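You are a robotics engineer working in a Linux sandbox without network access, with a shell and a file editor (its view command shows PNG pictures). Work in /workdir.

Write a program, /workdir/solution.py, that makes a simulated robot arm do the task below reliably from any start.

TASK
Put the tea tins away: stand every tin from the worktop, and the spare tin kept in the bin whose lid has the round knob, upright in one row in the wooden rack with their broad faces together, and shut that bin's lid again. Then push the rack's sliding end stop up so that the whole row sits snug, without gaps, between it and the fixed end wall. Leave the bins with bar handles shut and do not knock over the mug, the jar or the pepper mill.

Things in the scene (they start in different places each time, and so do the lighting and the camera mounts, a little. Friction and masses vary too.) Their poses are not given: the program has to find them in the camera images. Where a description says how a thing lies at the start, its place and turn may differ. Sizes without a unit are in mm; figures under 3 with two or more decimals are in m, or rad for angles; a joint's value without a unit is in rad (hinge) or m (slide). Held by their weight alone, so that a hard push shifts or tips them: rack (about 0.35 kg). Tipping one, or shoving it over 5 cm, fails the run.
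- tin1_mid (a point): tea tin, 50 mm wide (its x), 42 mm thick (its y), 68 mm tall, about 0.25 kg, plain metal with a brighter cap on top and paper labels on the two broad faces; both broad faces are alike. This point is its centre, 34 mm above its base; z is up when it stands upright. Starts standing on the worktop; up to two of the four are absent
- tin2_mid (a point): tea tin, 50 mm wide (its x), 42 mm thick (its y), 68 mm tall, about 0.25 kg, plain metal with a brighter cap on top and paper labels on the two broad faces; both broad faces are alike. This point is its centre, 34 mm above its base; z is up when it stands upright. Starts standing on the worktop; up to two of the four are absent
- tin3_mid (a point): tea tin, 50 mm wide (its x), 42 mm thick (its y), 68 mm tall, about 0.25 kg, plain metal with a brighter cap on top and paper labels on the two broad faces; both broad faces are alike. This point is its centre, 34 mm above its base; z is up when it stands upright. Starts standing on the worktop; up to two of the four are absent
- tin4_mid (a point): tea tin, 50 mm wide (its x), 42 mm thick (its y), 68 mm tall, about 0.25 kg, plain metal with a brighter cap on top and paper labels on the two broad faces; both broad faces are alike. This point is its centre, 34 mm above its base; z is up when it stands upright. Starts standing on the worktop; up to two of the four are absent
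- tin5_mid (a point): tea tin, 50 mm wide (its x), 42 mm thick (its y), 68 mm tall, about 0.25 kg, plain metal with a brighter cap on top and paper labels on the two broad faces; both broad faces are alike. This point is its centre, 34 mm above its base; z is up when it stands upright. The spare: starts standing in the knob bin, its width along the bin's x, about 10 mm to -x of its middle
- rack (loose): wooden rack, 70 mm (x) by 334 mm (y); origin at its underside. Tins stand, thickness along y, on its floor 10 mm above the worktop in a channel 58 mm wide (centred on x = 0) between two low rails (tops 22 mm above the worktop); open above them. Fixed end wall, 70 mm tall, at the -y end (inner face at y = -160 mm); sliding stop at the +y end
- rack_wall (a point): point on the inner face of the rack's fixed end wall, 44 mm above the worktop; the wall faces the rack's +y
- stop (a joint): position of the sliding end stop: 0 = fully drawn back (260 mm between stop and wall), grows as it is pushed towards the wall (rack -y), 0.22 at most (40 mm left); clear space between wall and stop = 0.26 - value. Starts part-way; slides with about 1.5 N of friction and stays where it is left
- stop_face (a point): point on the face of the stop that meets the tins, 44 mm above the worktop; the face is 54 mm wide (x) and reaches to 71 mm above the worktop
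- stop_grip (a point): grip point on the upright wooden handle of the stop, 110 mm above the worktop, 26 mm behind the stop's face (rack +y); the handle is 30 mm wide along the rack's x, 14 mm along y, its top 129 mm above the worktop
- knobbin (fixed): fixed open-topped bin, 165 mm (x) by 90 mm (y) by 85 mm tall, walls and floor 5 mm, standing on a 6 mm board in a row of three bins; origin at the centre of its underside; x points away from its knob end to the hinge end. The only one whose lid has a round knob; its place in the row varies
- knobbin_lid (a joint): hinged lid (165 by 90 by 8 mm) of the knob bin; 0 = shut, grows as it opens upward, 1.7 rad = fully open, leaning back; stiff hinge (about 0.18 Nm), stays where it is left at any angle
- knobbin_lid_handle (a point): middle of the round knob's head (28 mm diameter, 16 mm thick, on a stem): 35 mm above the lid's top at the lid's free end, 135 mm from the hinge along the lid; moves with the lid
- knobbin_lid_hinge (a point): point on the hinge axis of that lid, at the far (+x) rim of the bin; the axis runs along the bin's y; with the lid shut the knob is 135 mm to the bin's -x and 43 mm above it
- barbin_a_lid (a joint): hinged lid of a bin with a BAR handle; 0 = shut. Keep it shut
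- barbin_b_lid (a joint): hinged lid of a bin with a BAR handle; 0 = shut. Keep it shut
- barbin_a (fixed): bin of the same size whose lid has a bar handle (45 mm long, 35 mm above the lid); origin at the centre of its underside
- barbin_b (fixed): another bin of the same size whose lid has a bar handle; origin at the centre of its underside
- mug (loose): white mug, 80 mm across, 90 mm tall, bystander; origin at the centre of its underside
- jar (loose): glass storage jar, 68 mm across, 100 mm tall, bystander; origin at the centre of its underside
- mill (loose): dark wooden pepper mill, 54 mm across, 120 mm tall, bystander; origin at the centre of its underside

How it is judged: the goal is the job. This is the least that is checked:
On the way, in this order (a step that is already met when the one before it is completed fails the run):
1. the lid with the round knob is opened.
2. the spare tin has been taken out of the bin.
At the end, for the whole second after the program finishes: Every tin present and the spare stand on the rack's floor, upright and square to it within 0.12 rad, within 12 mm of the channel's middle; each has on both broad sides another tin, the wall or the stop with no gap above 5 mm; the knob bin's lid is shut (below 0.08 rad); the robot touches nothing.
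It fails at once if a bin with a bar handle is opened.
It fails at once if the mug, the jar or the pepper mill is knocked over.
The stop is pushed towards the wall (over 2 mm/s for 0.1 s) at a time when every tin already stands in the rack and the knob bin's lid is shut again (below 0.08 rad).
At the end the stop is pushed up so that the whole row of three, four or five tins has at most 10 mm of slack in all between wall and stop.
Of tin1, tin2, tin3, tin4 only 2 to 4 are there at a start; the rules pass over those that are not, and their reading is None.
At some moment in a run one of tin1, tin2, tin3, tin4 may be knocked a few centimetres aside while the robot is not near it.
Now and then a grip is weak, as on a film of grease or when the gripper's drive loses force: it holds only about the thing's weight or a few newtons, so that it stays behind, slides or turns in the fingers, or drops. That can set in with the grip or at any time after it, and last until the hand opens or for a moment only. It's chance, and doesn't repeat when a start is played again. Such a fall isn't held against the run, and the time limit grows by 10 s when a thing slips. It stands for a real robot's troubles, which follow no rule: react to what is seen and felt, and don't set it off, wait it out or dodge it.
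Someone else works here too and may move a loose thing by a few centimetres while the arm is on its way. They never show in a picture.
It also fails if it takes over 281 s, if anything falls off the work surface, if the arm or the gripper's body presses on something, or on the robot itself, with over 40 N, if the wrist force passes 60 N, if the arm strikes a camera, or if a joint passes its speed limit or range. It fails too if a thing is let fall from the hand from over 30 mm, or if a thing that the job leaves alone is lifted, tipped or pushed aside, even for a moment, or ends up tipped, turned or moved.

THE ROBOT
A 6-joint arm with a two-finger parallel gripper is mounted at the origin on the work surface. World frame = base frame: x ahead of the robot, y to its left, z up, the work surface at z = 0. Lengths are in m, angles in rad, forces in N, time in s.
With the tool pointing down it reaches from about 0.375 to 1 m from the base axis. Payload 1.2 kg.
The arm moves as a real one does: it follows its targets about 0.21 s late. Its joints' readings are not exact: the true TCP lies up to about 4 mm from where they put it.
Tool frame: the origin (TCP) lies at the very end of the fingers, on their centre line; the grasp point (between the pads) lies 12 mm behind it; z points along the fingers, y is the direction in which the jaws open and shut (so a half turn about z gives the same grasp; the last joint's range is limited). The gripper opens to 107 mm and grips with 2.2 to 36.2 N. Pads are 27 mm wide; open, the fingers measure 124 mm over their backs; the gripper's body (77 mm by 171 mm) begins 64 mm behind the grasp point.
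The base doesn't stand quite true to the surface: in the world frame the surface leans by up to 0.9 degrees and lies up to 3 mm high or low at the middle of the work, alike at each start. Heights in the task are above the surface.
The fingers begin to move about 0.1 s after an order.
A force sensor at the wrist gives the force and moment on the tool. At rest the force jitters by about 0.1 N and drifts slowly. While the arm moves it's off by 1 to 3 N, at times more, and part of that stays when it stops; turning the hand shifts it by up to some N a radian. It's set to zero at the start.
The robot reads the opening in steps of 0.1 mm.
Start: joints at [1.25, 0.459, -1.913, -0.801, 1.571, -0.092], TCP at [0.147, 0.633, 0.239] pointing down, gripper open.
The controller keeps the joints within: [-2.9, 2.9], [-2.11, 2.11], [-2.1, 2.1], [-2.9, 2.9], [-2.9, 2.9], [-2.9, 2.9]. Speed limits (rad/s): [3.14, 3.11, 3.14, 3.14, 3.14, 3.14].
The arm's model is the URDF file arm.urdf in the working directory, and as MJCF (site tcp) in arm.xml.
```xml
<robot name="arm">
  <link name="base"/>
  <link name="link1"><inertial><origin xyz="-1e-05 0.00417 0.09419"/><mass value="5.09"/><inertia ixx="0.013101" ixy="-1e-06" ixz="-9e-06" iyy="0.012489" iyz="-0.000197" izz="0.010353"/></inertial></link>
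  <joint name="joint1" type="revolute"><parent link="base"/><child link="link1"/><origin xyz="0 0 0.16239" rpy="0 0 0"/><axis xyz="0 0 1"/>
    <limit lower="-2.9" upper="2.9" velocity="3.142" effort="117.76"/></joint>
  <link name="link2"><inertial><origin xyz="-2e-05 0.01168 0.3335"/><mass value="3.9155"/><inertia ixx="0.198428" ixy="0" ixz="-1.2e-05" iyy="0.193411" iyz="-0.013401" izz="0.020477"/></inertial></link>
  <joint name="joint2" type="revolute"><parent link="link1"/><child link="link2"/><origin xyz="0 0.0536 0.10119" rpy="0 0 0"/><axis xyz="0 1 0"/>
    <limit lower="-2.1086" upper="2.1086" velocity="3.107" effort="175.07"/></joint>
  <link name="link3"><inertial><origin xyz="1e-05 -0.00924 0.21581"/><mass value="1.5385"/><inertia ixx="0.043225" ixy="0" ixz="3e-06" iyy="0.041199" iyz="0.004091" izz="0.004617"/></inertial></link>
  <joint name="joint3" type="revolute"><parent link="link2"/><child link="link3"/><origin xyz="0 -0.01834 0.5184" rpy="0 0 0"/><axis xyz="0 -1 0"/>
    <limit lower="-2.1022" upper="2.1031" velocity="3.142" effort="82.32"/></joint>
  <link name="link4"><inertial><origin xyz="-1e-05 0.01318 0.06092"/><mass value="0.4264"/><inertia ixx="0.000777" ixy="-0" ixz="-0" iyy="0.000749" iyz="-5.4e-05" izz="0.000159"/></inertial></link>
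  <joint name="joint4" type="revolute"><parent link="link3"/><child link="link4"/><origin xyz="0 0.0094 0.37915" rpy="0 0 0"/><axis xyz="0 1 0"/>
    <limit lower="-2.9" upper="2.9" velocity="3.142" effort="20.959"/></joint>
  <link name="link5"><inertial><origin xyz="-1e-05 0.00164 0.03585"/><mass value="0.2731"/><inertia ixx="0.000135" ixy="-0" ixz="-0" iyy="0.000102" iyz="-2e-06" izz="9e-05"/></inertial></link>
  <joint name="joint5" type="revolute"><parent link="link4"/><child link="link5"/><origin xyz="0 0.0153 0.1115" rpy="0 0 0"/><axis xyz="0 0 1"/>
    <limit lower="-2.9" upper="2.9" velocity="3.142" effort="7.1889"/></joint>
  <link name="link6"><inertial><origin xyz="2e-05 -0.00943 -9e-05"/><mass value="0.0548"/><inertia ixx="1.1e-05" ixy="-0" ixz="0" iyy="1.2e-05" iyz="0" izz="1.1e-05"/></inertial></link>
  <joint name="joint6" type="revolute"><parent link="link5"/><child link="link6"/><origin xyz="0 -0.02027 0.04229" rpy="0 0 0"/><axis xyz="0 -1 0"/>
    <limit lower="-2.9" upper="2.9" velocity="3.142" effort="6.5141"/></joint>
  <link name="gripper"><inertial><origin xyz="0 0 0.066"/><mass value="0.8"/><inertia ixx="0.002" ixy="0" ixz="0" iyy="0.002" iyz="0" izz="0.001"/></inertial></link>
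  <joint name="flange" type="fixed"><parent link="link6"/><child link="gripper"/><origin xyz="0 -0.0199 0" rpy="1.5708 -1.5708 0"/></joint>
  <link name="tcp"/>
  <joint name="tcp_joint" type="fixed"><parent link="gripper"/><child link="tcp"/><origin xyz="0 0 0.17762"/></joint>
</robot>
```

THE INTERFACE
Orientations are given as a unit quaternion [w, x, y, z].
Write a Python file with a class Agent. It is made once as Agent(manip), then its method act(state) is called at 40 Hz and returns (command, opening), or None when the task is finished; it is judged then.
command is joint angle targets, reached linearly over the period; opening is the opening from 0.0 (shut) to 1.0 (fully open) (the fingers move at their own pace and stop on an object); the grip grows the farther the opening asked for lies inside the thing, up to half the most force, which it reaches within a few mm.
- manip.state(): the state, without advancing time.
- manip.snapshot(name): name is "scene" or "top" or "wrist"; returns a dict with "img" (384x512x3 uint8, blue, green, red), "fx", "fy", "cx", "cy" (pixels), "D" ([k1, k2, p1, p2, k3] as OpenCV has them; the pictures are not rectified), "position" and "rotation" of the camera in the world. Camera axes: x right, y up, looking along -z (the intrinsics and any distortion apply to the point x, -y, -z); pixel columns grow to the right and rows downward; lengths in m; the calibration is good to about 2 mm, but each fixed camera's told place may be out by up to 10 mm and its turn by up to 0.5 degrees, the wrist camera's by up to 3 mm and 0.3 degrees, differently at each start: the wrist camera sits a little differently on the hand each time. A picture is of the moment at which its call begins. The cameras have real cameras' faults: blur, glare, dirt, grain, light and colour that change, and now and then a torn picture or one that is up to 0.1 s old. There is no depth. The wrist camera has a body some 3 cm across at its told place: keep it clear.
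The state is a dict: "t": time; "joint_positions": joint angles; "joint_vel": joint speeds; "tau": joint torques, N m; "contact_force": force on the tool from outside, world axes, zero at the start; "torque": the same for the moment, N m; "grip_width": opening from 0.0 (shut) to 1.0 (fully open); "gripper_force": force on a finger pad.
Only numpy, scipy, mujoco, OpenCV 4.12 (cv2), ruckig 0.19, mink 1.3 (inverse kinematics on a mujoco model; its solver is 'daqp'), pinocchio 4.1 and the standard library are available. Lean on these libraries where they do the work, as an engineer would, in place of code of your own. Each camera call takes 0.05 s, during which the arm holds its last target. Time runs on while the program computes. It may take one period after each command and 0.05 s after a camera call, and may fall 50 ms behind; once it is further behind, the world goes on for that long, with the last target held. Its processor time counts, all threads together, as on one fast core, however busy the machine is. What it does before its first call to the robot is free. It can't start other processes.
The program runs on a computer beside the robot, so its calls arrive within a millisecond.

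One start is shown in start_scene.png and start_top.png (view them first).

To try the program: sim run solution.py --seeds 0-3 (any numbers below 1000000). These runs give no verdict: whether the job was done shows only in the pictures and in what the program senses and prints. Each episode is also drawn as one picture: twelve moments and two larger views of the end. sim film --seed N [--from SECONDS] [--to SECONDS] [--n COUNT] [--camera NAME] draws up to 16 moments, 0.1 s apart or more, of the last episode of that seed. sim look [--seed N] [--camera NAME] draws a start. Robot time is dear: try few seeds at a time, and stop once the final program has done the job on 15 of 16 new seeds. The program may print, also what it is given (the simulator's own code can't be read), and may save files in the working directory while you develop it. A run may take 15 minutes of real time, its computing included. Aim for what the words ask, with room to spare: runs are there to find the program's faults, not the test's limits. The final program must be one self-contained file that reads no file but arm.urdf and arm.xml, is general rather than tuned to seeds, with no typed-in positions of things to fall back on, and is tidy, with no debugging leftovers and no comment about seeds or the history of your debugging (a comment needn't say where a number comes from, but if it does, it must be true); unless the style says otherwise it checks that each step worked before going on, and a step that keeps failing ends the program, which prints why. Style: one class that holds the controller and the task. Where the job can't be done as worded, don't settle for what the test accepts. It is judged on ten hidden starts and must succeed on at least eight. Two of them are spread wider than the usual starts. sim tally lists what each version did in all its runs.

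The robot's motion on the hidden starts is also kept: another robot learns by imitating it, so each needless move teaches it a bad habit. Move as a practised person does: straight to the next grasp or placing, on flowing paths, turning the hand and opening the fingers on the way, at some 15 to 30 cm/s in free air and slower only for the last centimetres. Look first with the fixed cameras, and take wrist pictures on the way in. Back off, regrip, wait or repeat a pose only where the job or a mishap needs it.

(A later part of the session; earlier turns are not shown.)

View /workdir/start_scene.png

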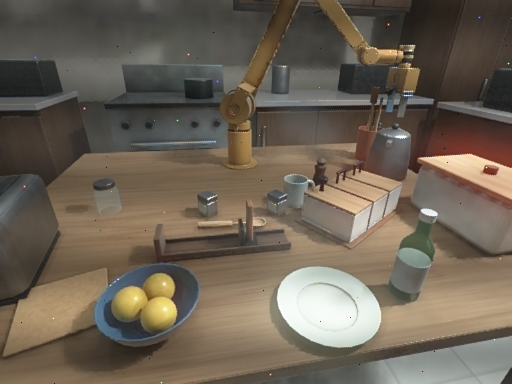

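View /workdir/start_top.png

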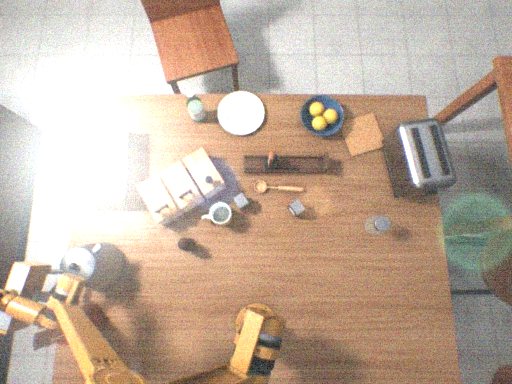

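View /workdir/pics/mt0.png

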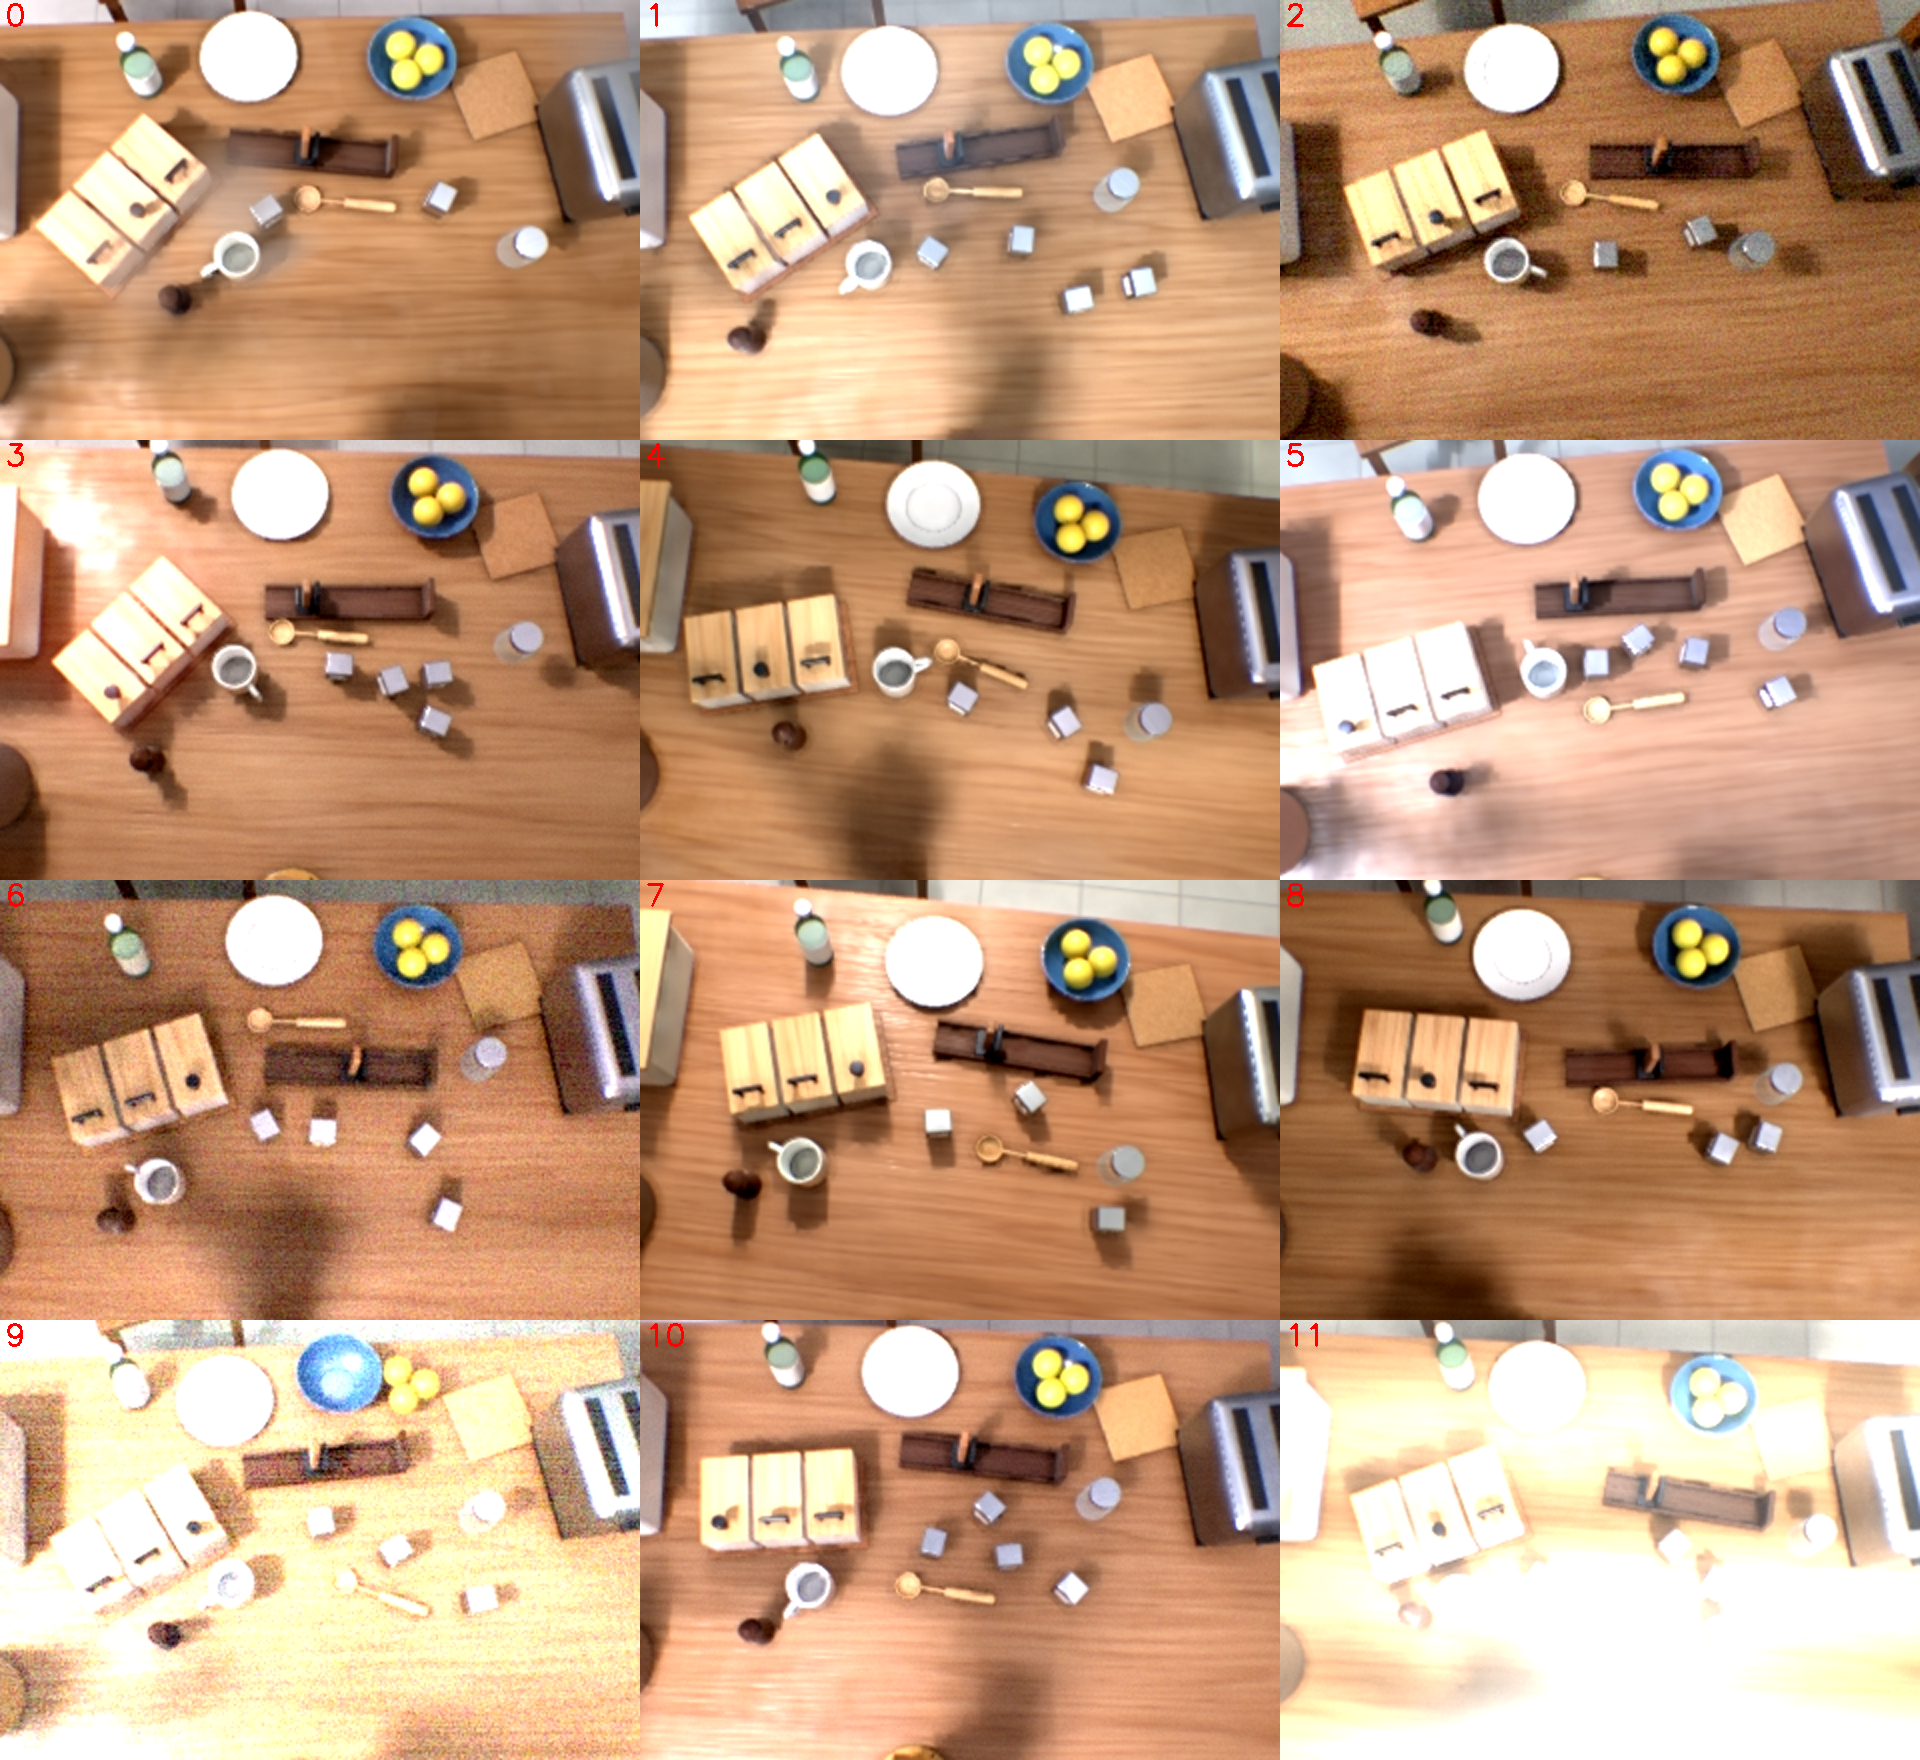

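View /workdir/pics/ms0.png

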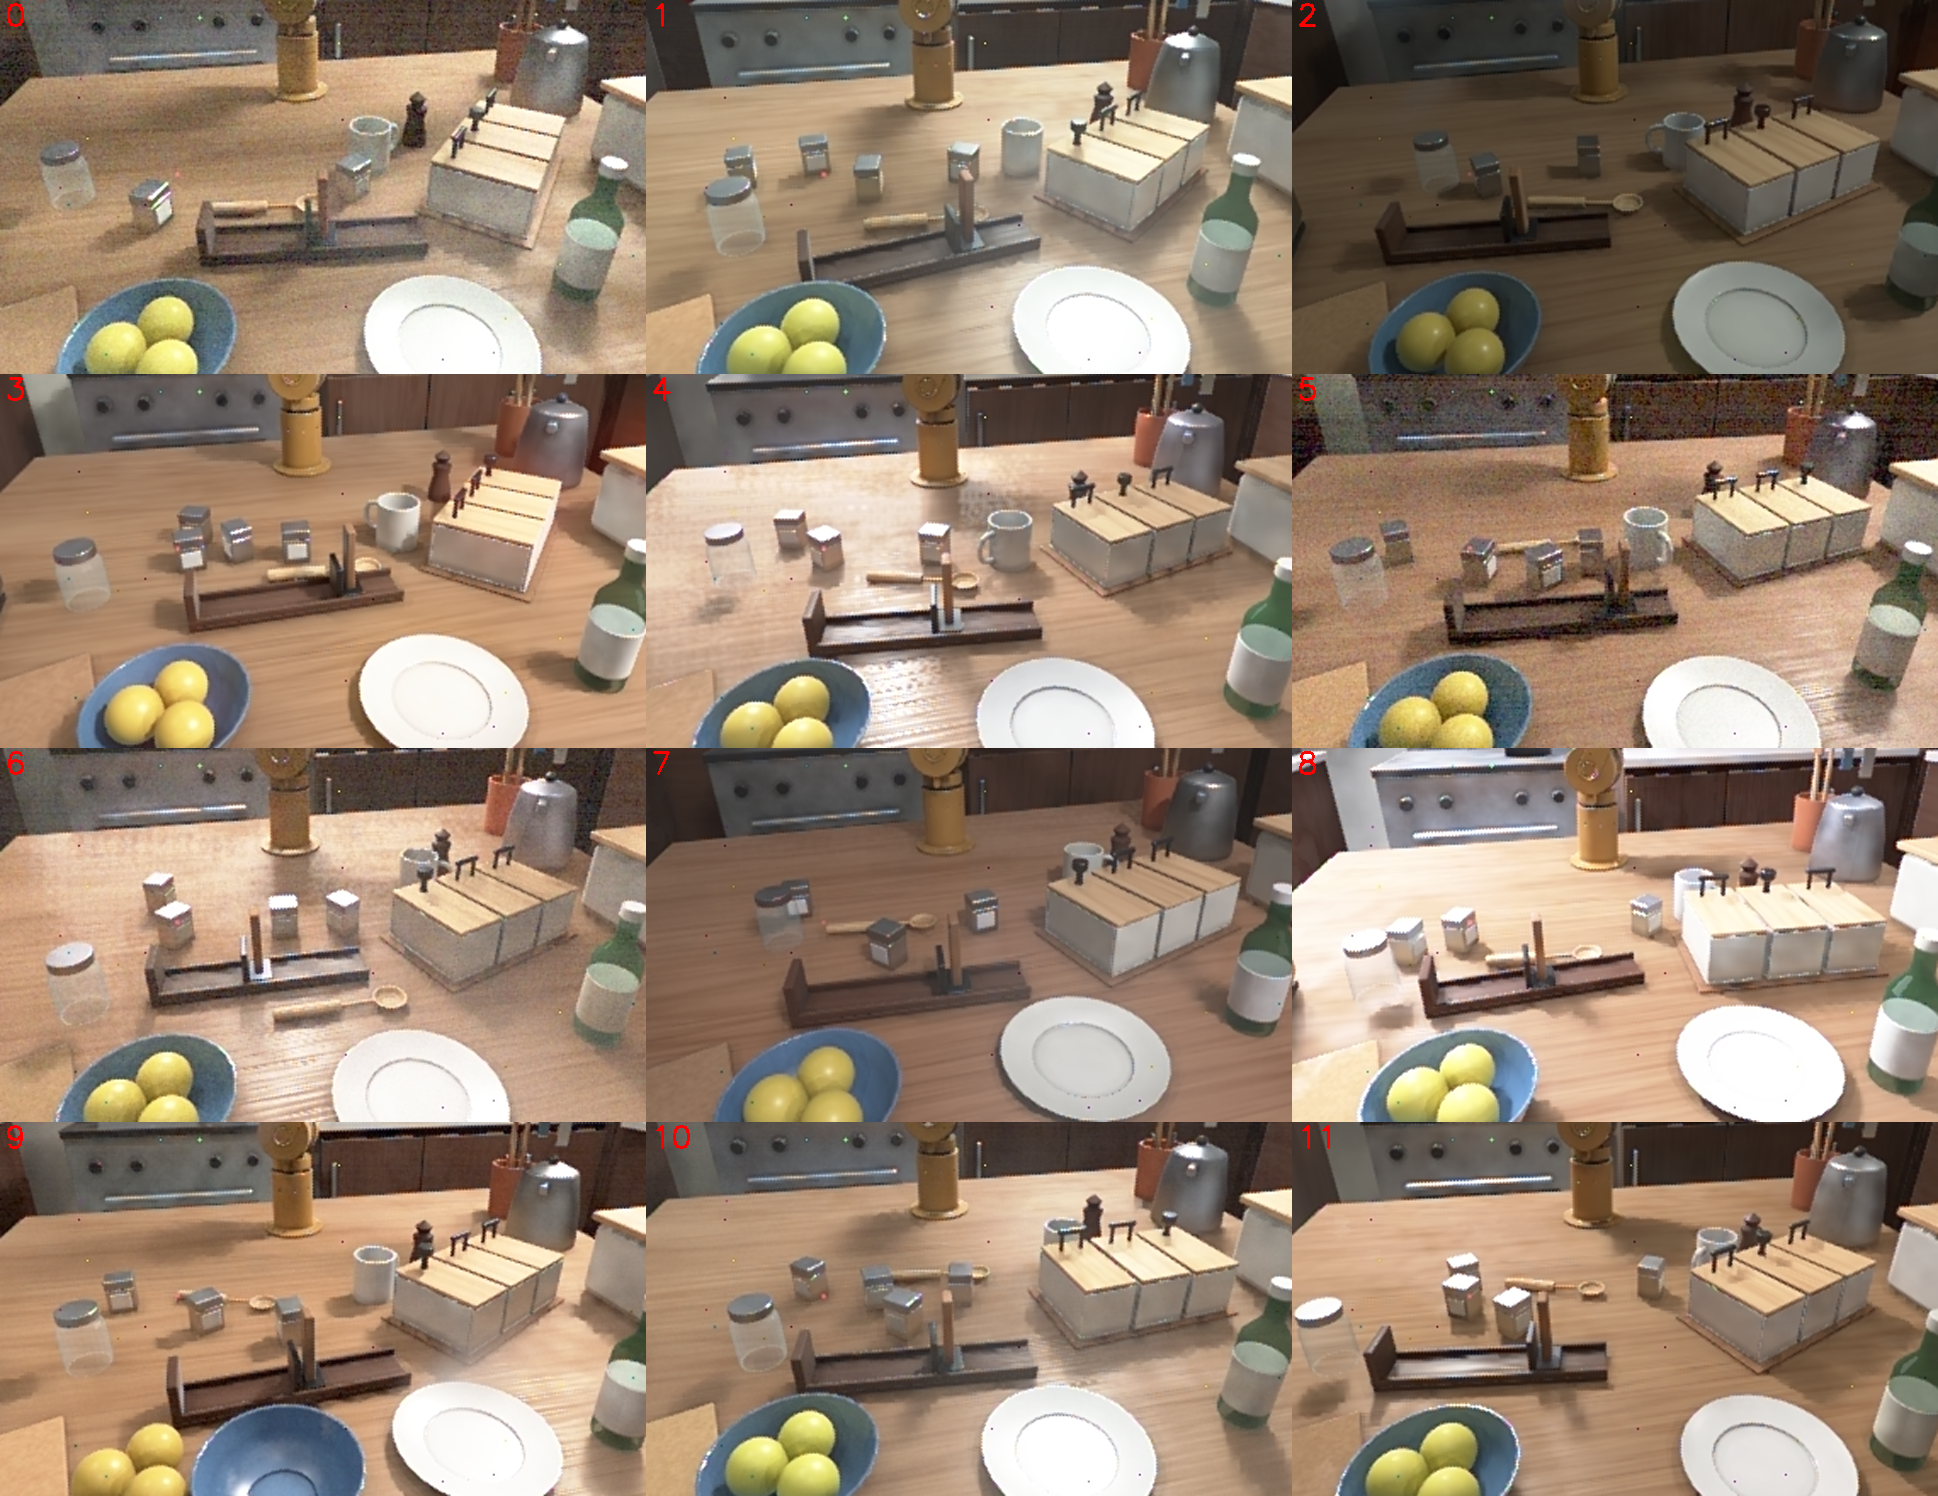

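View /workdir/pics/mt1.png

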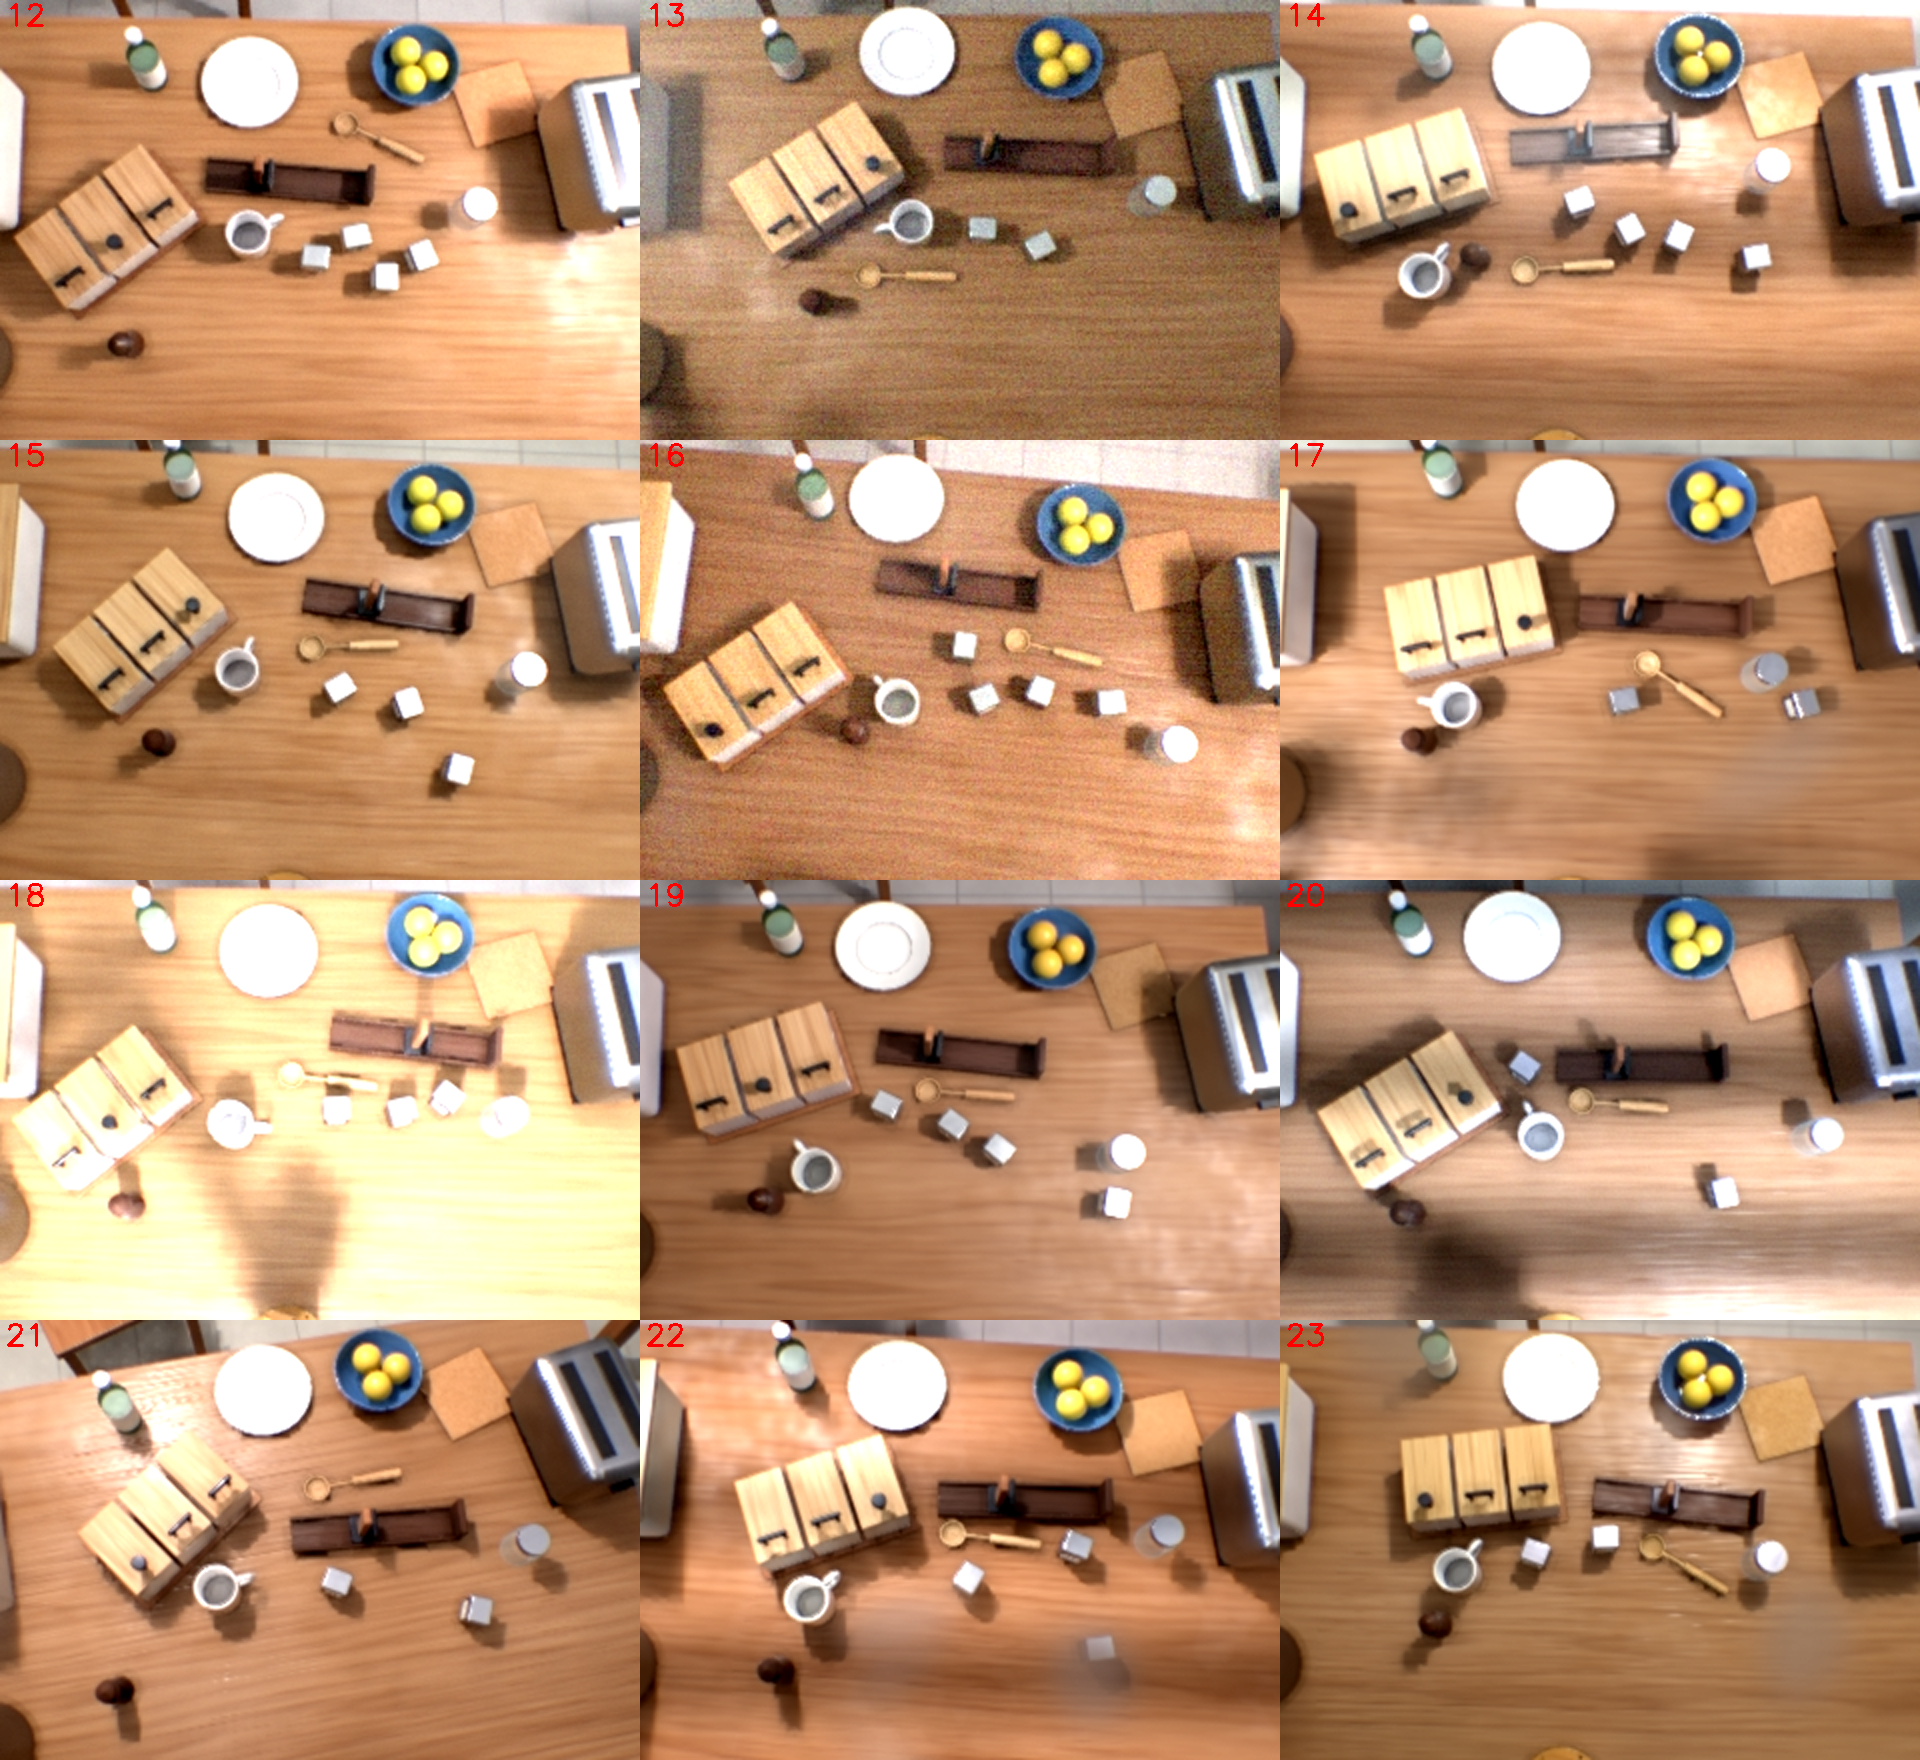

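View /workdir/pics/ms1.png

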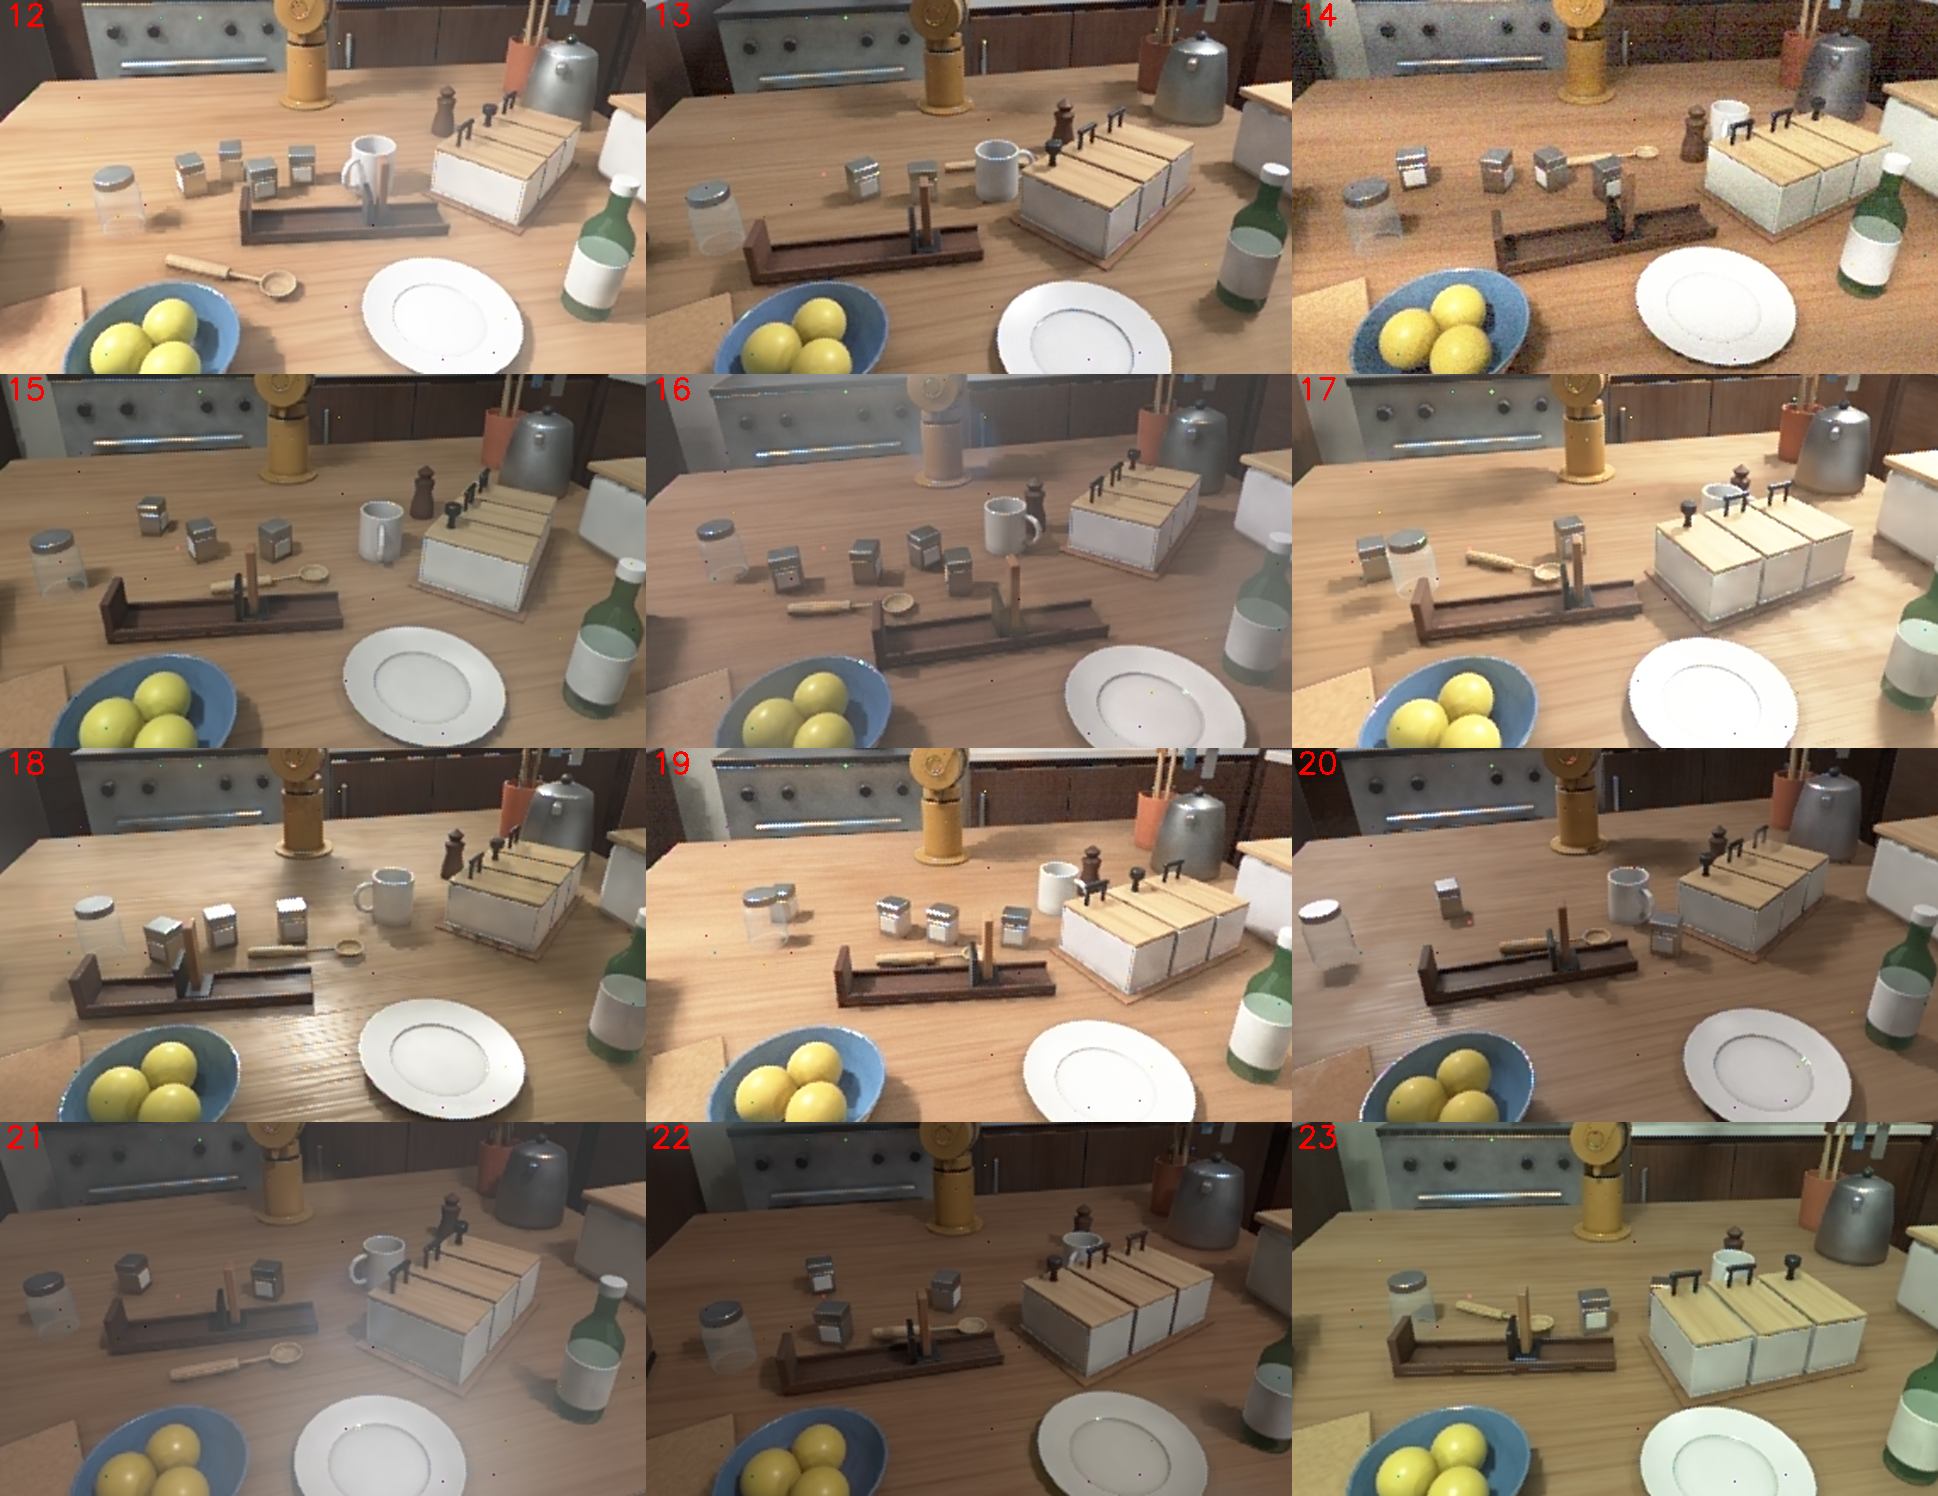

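```bash
cd /workdir; cat > dev/survey.py <<'E'
import pickle, numpy as np, mujoco, time
from scipy.spatial.transform import Rotation as Rot
class Agent:
    def __init__(s, manip):
        s.m=manip; s.M=mujoco.MjModel.from_xml_path('arm.xml'); s.D=mujoco.MjData(s.M); s.g=s.run(); s.log=[]; s.pics=[]
    def fk(s,q):
        s.D.qpos[:]=q; mujoco.mj_kinematics(s.M,s.D); mujoco.mj_comPos(s.M,s.D); return s.D.site_xpos[0].copy(), s.D.site_xmat[0].reshape(3,3).copy()
    def ik(s,p,R,q):
        q=q.copy()
        for i in range(8):
            a,A=s.fk(q); J=np.zeros((6,6)); mujoco.mj_jacSite(s.M,s.D,J[:3],J[3:],0)
            q+=np.linalg.solve(J,np.r_[p-a,Rot.from_matrix(R@A.T).as_rotvec()])
        return q
    def act(s,st):
        s.st=st
        r=next(s.g,None)
        if r is not None: s.log.append((st,r))
        else: pickle.dump((s.log,s.pics),open('data/sv_tmp.pkl','wb'))
        return r
    def snap(s,n='wrist'):
        st=s.m.state(); d=s.m.snapshot(n); d['st']=st; d['name']=n; s.pics.append(d)
    def run(s):
        q=s.st['joint_positions'].copy(); p,R=s.fk(q); print(p,R)
        x=np.r_[p,np.arctan2(R[1,0],R[0,0])]; print(x)
        s.snap('top');s.snap('scene');s.snap()
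        y0=x[3]-1.3419+0
        for tgt,op in [((.3,.45,.27,y0+.7),1),((.45,.28,.22,y0+.4),.5),((.48,.05,.2,y0-1.57),.65),((.48,-.15,.17,y0-1.57),0),((.62,-.12,.17,y0-1.57),.47)]:
            tgt=np.array(tgt); n=int(40*max(1,np.linalg.norm(tgt[:3]-x[:3])/.17,abs(tgt[3]-x[3])/1.1))
            for i in range(1,n+16):
                u=min(i/n,1); u=u**3*(10-15*u+6*u*u); c=x+(tgt-x)*u
                R=Rot.from_euler('z',c[3]).as_matrix()@np.diag([1,-1,-1.])
                q=s.ik(c[:3],R,q)
                if i in(n//2,n): s.snap()
                yield q,op
            s.snap(); x=tgt; print(q)
E
for s in 0 3 11; do sim run dev/survey.py --seeds $s; mv data/sv_tmp.pkl data/sv_$s.pkl; done
cat > dev/m2.py <<'E'
import pickle,cv2,numpy as np,sys
rows=[]
for s in sys.argv[1:]:
    log,p=pickle.load(open(f'data/sv_{s}.pkl','rb'))
    rows.append(np.vstack([p[i]['img'] for i in (5,6,8,11,14,17)]))
cv2.imwrite('pics/w.png',np.hstack(rows))
E
python dev/m2.py 0 3 11
```

View /workdir/pics/w.png

```text
seed 0: ran (10.77 s)
  peaks (forces smoothed over 0.04 s; joint_speed as a share of its limit): {'wrist_N': 1.08, 'joint_speed': 0.45}
  printed:
    [0.14734851 0.63275963 0.23787135] [[ 2.26780068e-01  9.73945868e-01 -4.96164051e-04]
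     [ 9.73944794e-01 -2.26780559e-01 -1.45452978e-03]
     [-1.52915363e-03 -1.53378033e-04 -9.99998819e-01]]
    [0.14734851 0.63275963 0.23787135 1.34202572]
    [ 0.87169953  0.24643096 -2.14946198 -0.82509599  1.57079271  0.17157014]
    [ 0.44322479  0.32412995 -2.23770883 -0.9910423   1.57079266  0.0430954 ]
    [-0.02077396  0.30763486 -2.37463256 -1.11146742  1.57079625  1.54909664]
    [-0.42239952  0.4060054  -2.35518477 -1.1903905   1.57079482  1.14747109]
    [-0.28627525  0.54654144 -2.02244608 -0.99818768  1.57079529  1.28359536]
seed 0 drawn, picture: /workdir/pics/film_27_0.png
1 run
seed 3: ran (10.77 s)
  peaks (forces smoothed over 0.04 s; joint_speed as a share of its limit): {'wrist_N': 1.08, 'joint_speed': 0.45}; upsets: ['tin1 was moved 25 mm at 8.4 s']
  printed:
    [0.14731589 0.63274908 0.23784479] [[ 2.26796080e-01  9.73942113e-01 -5.46612292e-04]
     [ 9.73940990e-01 -2.26796655e-01 -1.49185829e-03]
     [-1.57695346e-03 -1.94020504e-04 -9.99998738e-01]]
    [0.14731589 0.63274908 0.23784479 1.34200926]
    [ 0.87169953  0.24643096 -2.14946198 -0.82509599  1.57079271  0.1715866 ]
    [ 0.44322479  0.32412995 -2.23770883 -0.9910423   1.57079266  0.04311186]
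    [-0.02077396  0.30763486 -2.37463256 -1.11146742  1.57079625  1.5491131 ]
    [-0.42239952  0.4060054  -2.35518477 -1.1903905   1.57079482  1.14748754]
    [-0.28627525  0.54654144 -2.02244608 -0.99818768  1.57079529  1.28361182]
seed 3 drawn, picture: /workdir/pics/film_28_3.png
1 run
seed 11: ran (10.77 s)
  peaks (forces smoothed over 0.04 s; joint_speed as a share of its limit): {'wrist_N': 1.08, 'joint_speed': 0.45}
  printed:
    [0.14730857 0.63275229 0.23784725] [[ 2.26807593e-01  9.73939448e-01 -5.16878153e-04]
     [ 9.73938368e-01 -2.26808116e-01 -1.46064727e-03]
     [-1.53981416e-03 -1.72121573e-04 -9.99998800e-01]]
    [0.14730857 0.63275229 0.23784725 1.34199745]
    [ 0.87169953  0.24643096 -2.14946198 -0.82509599  1.57079271  0.17159841]
    [ 0.44322479  0.32412995 -2.23770883 -0.9910423   1.57079266  0.04312367]
    [-0.02077396  0.30763486 -2.37463256 -1.11146742  1.57079625  1.54912491]
    [-0.42239952  0.4060054  -2.35518477 -1.1903905   1.57079482  1.14749935]
    [-0.28627525  0.54654144 -2.02244608 -0.99818768  1.57079529  1.28362362]
seed 11 drawn, picture: /workdir/pics/film_29_11.png
1 run
```

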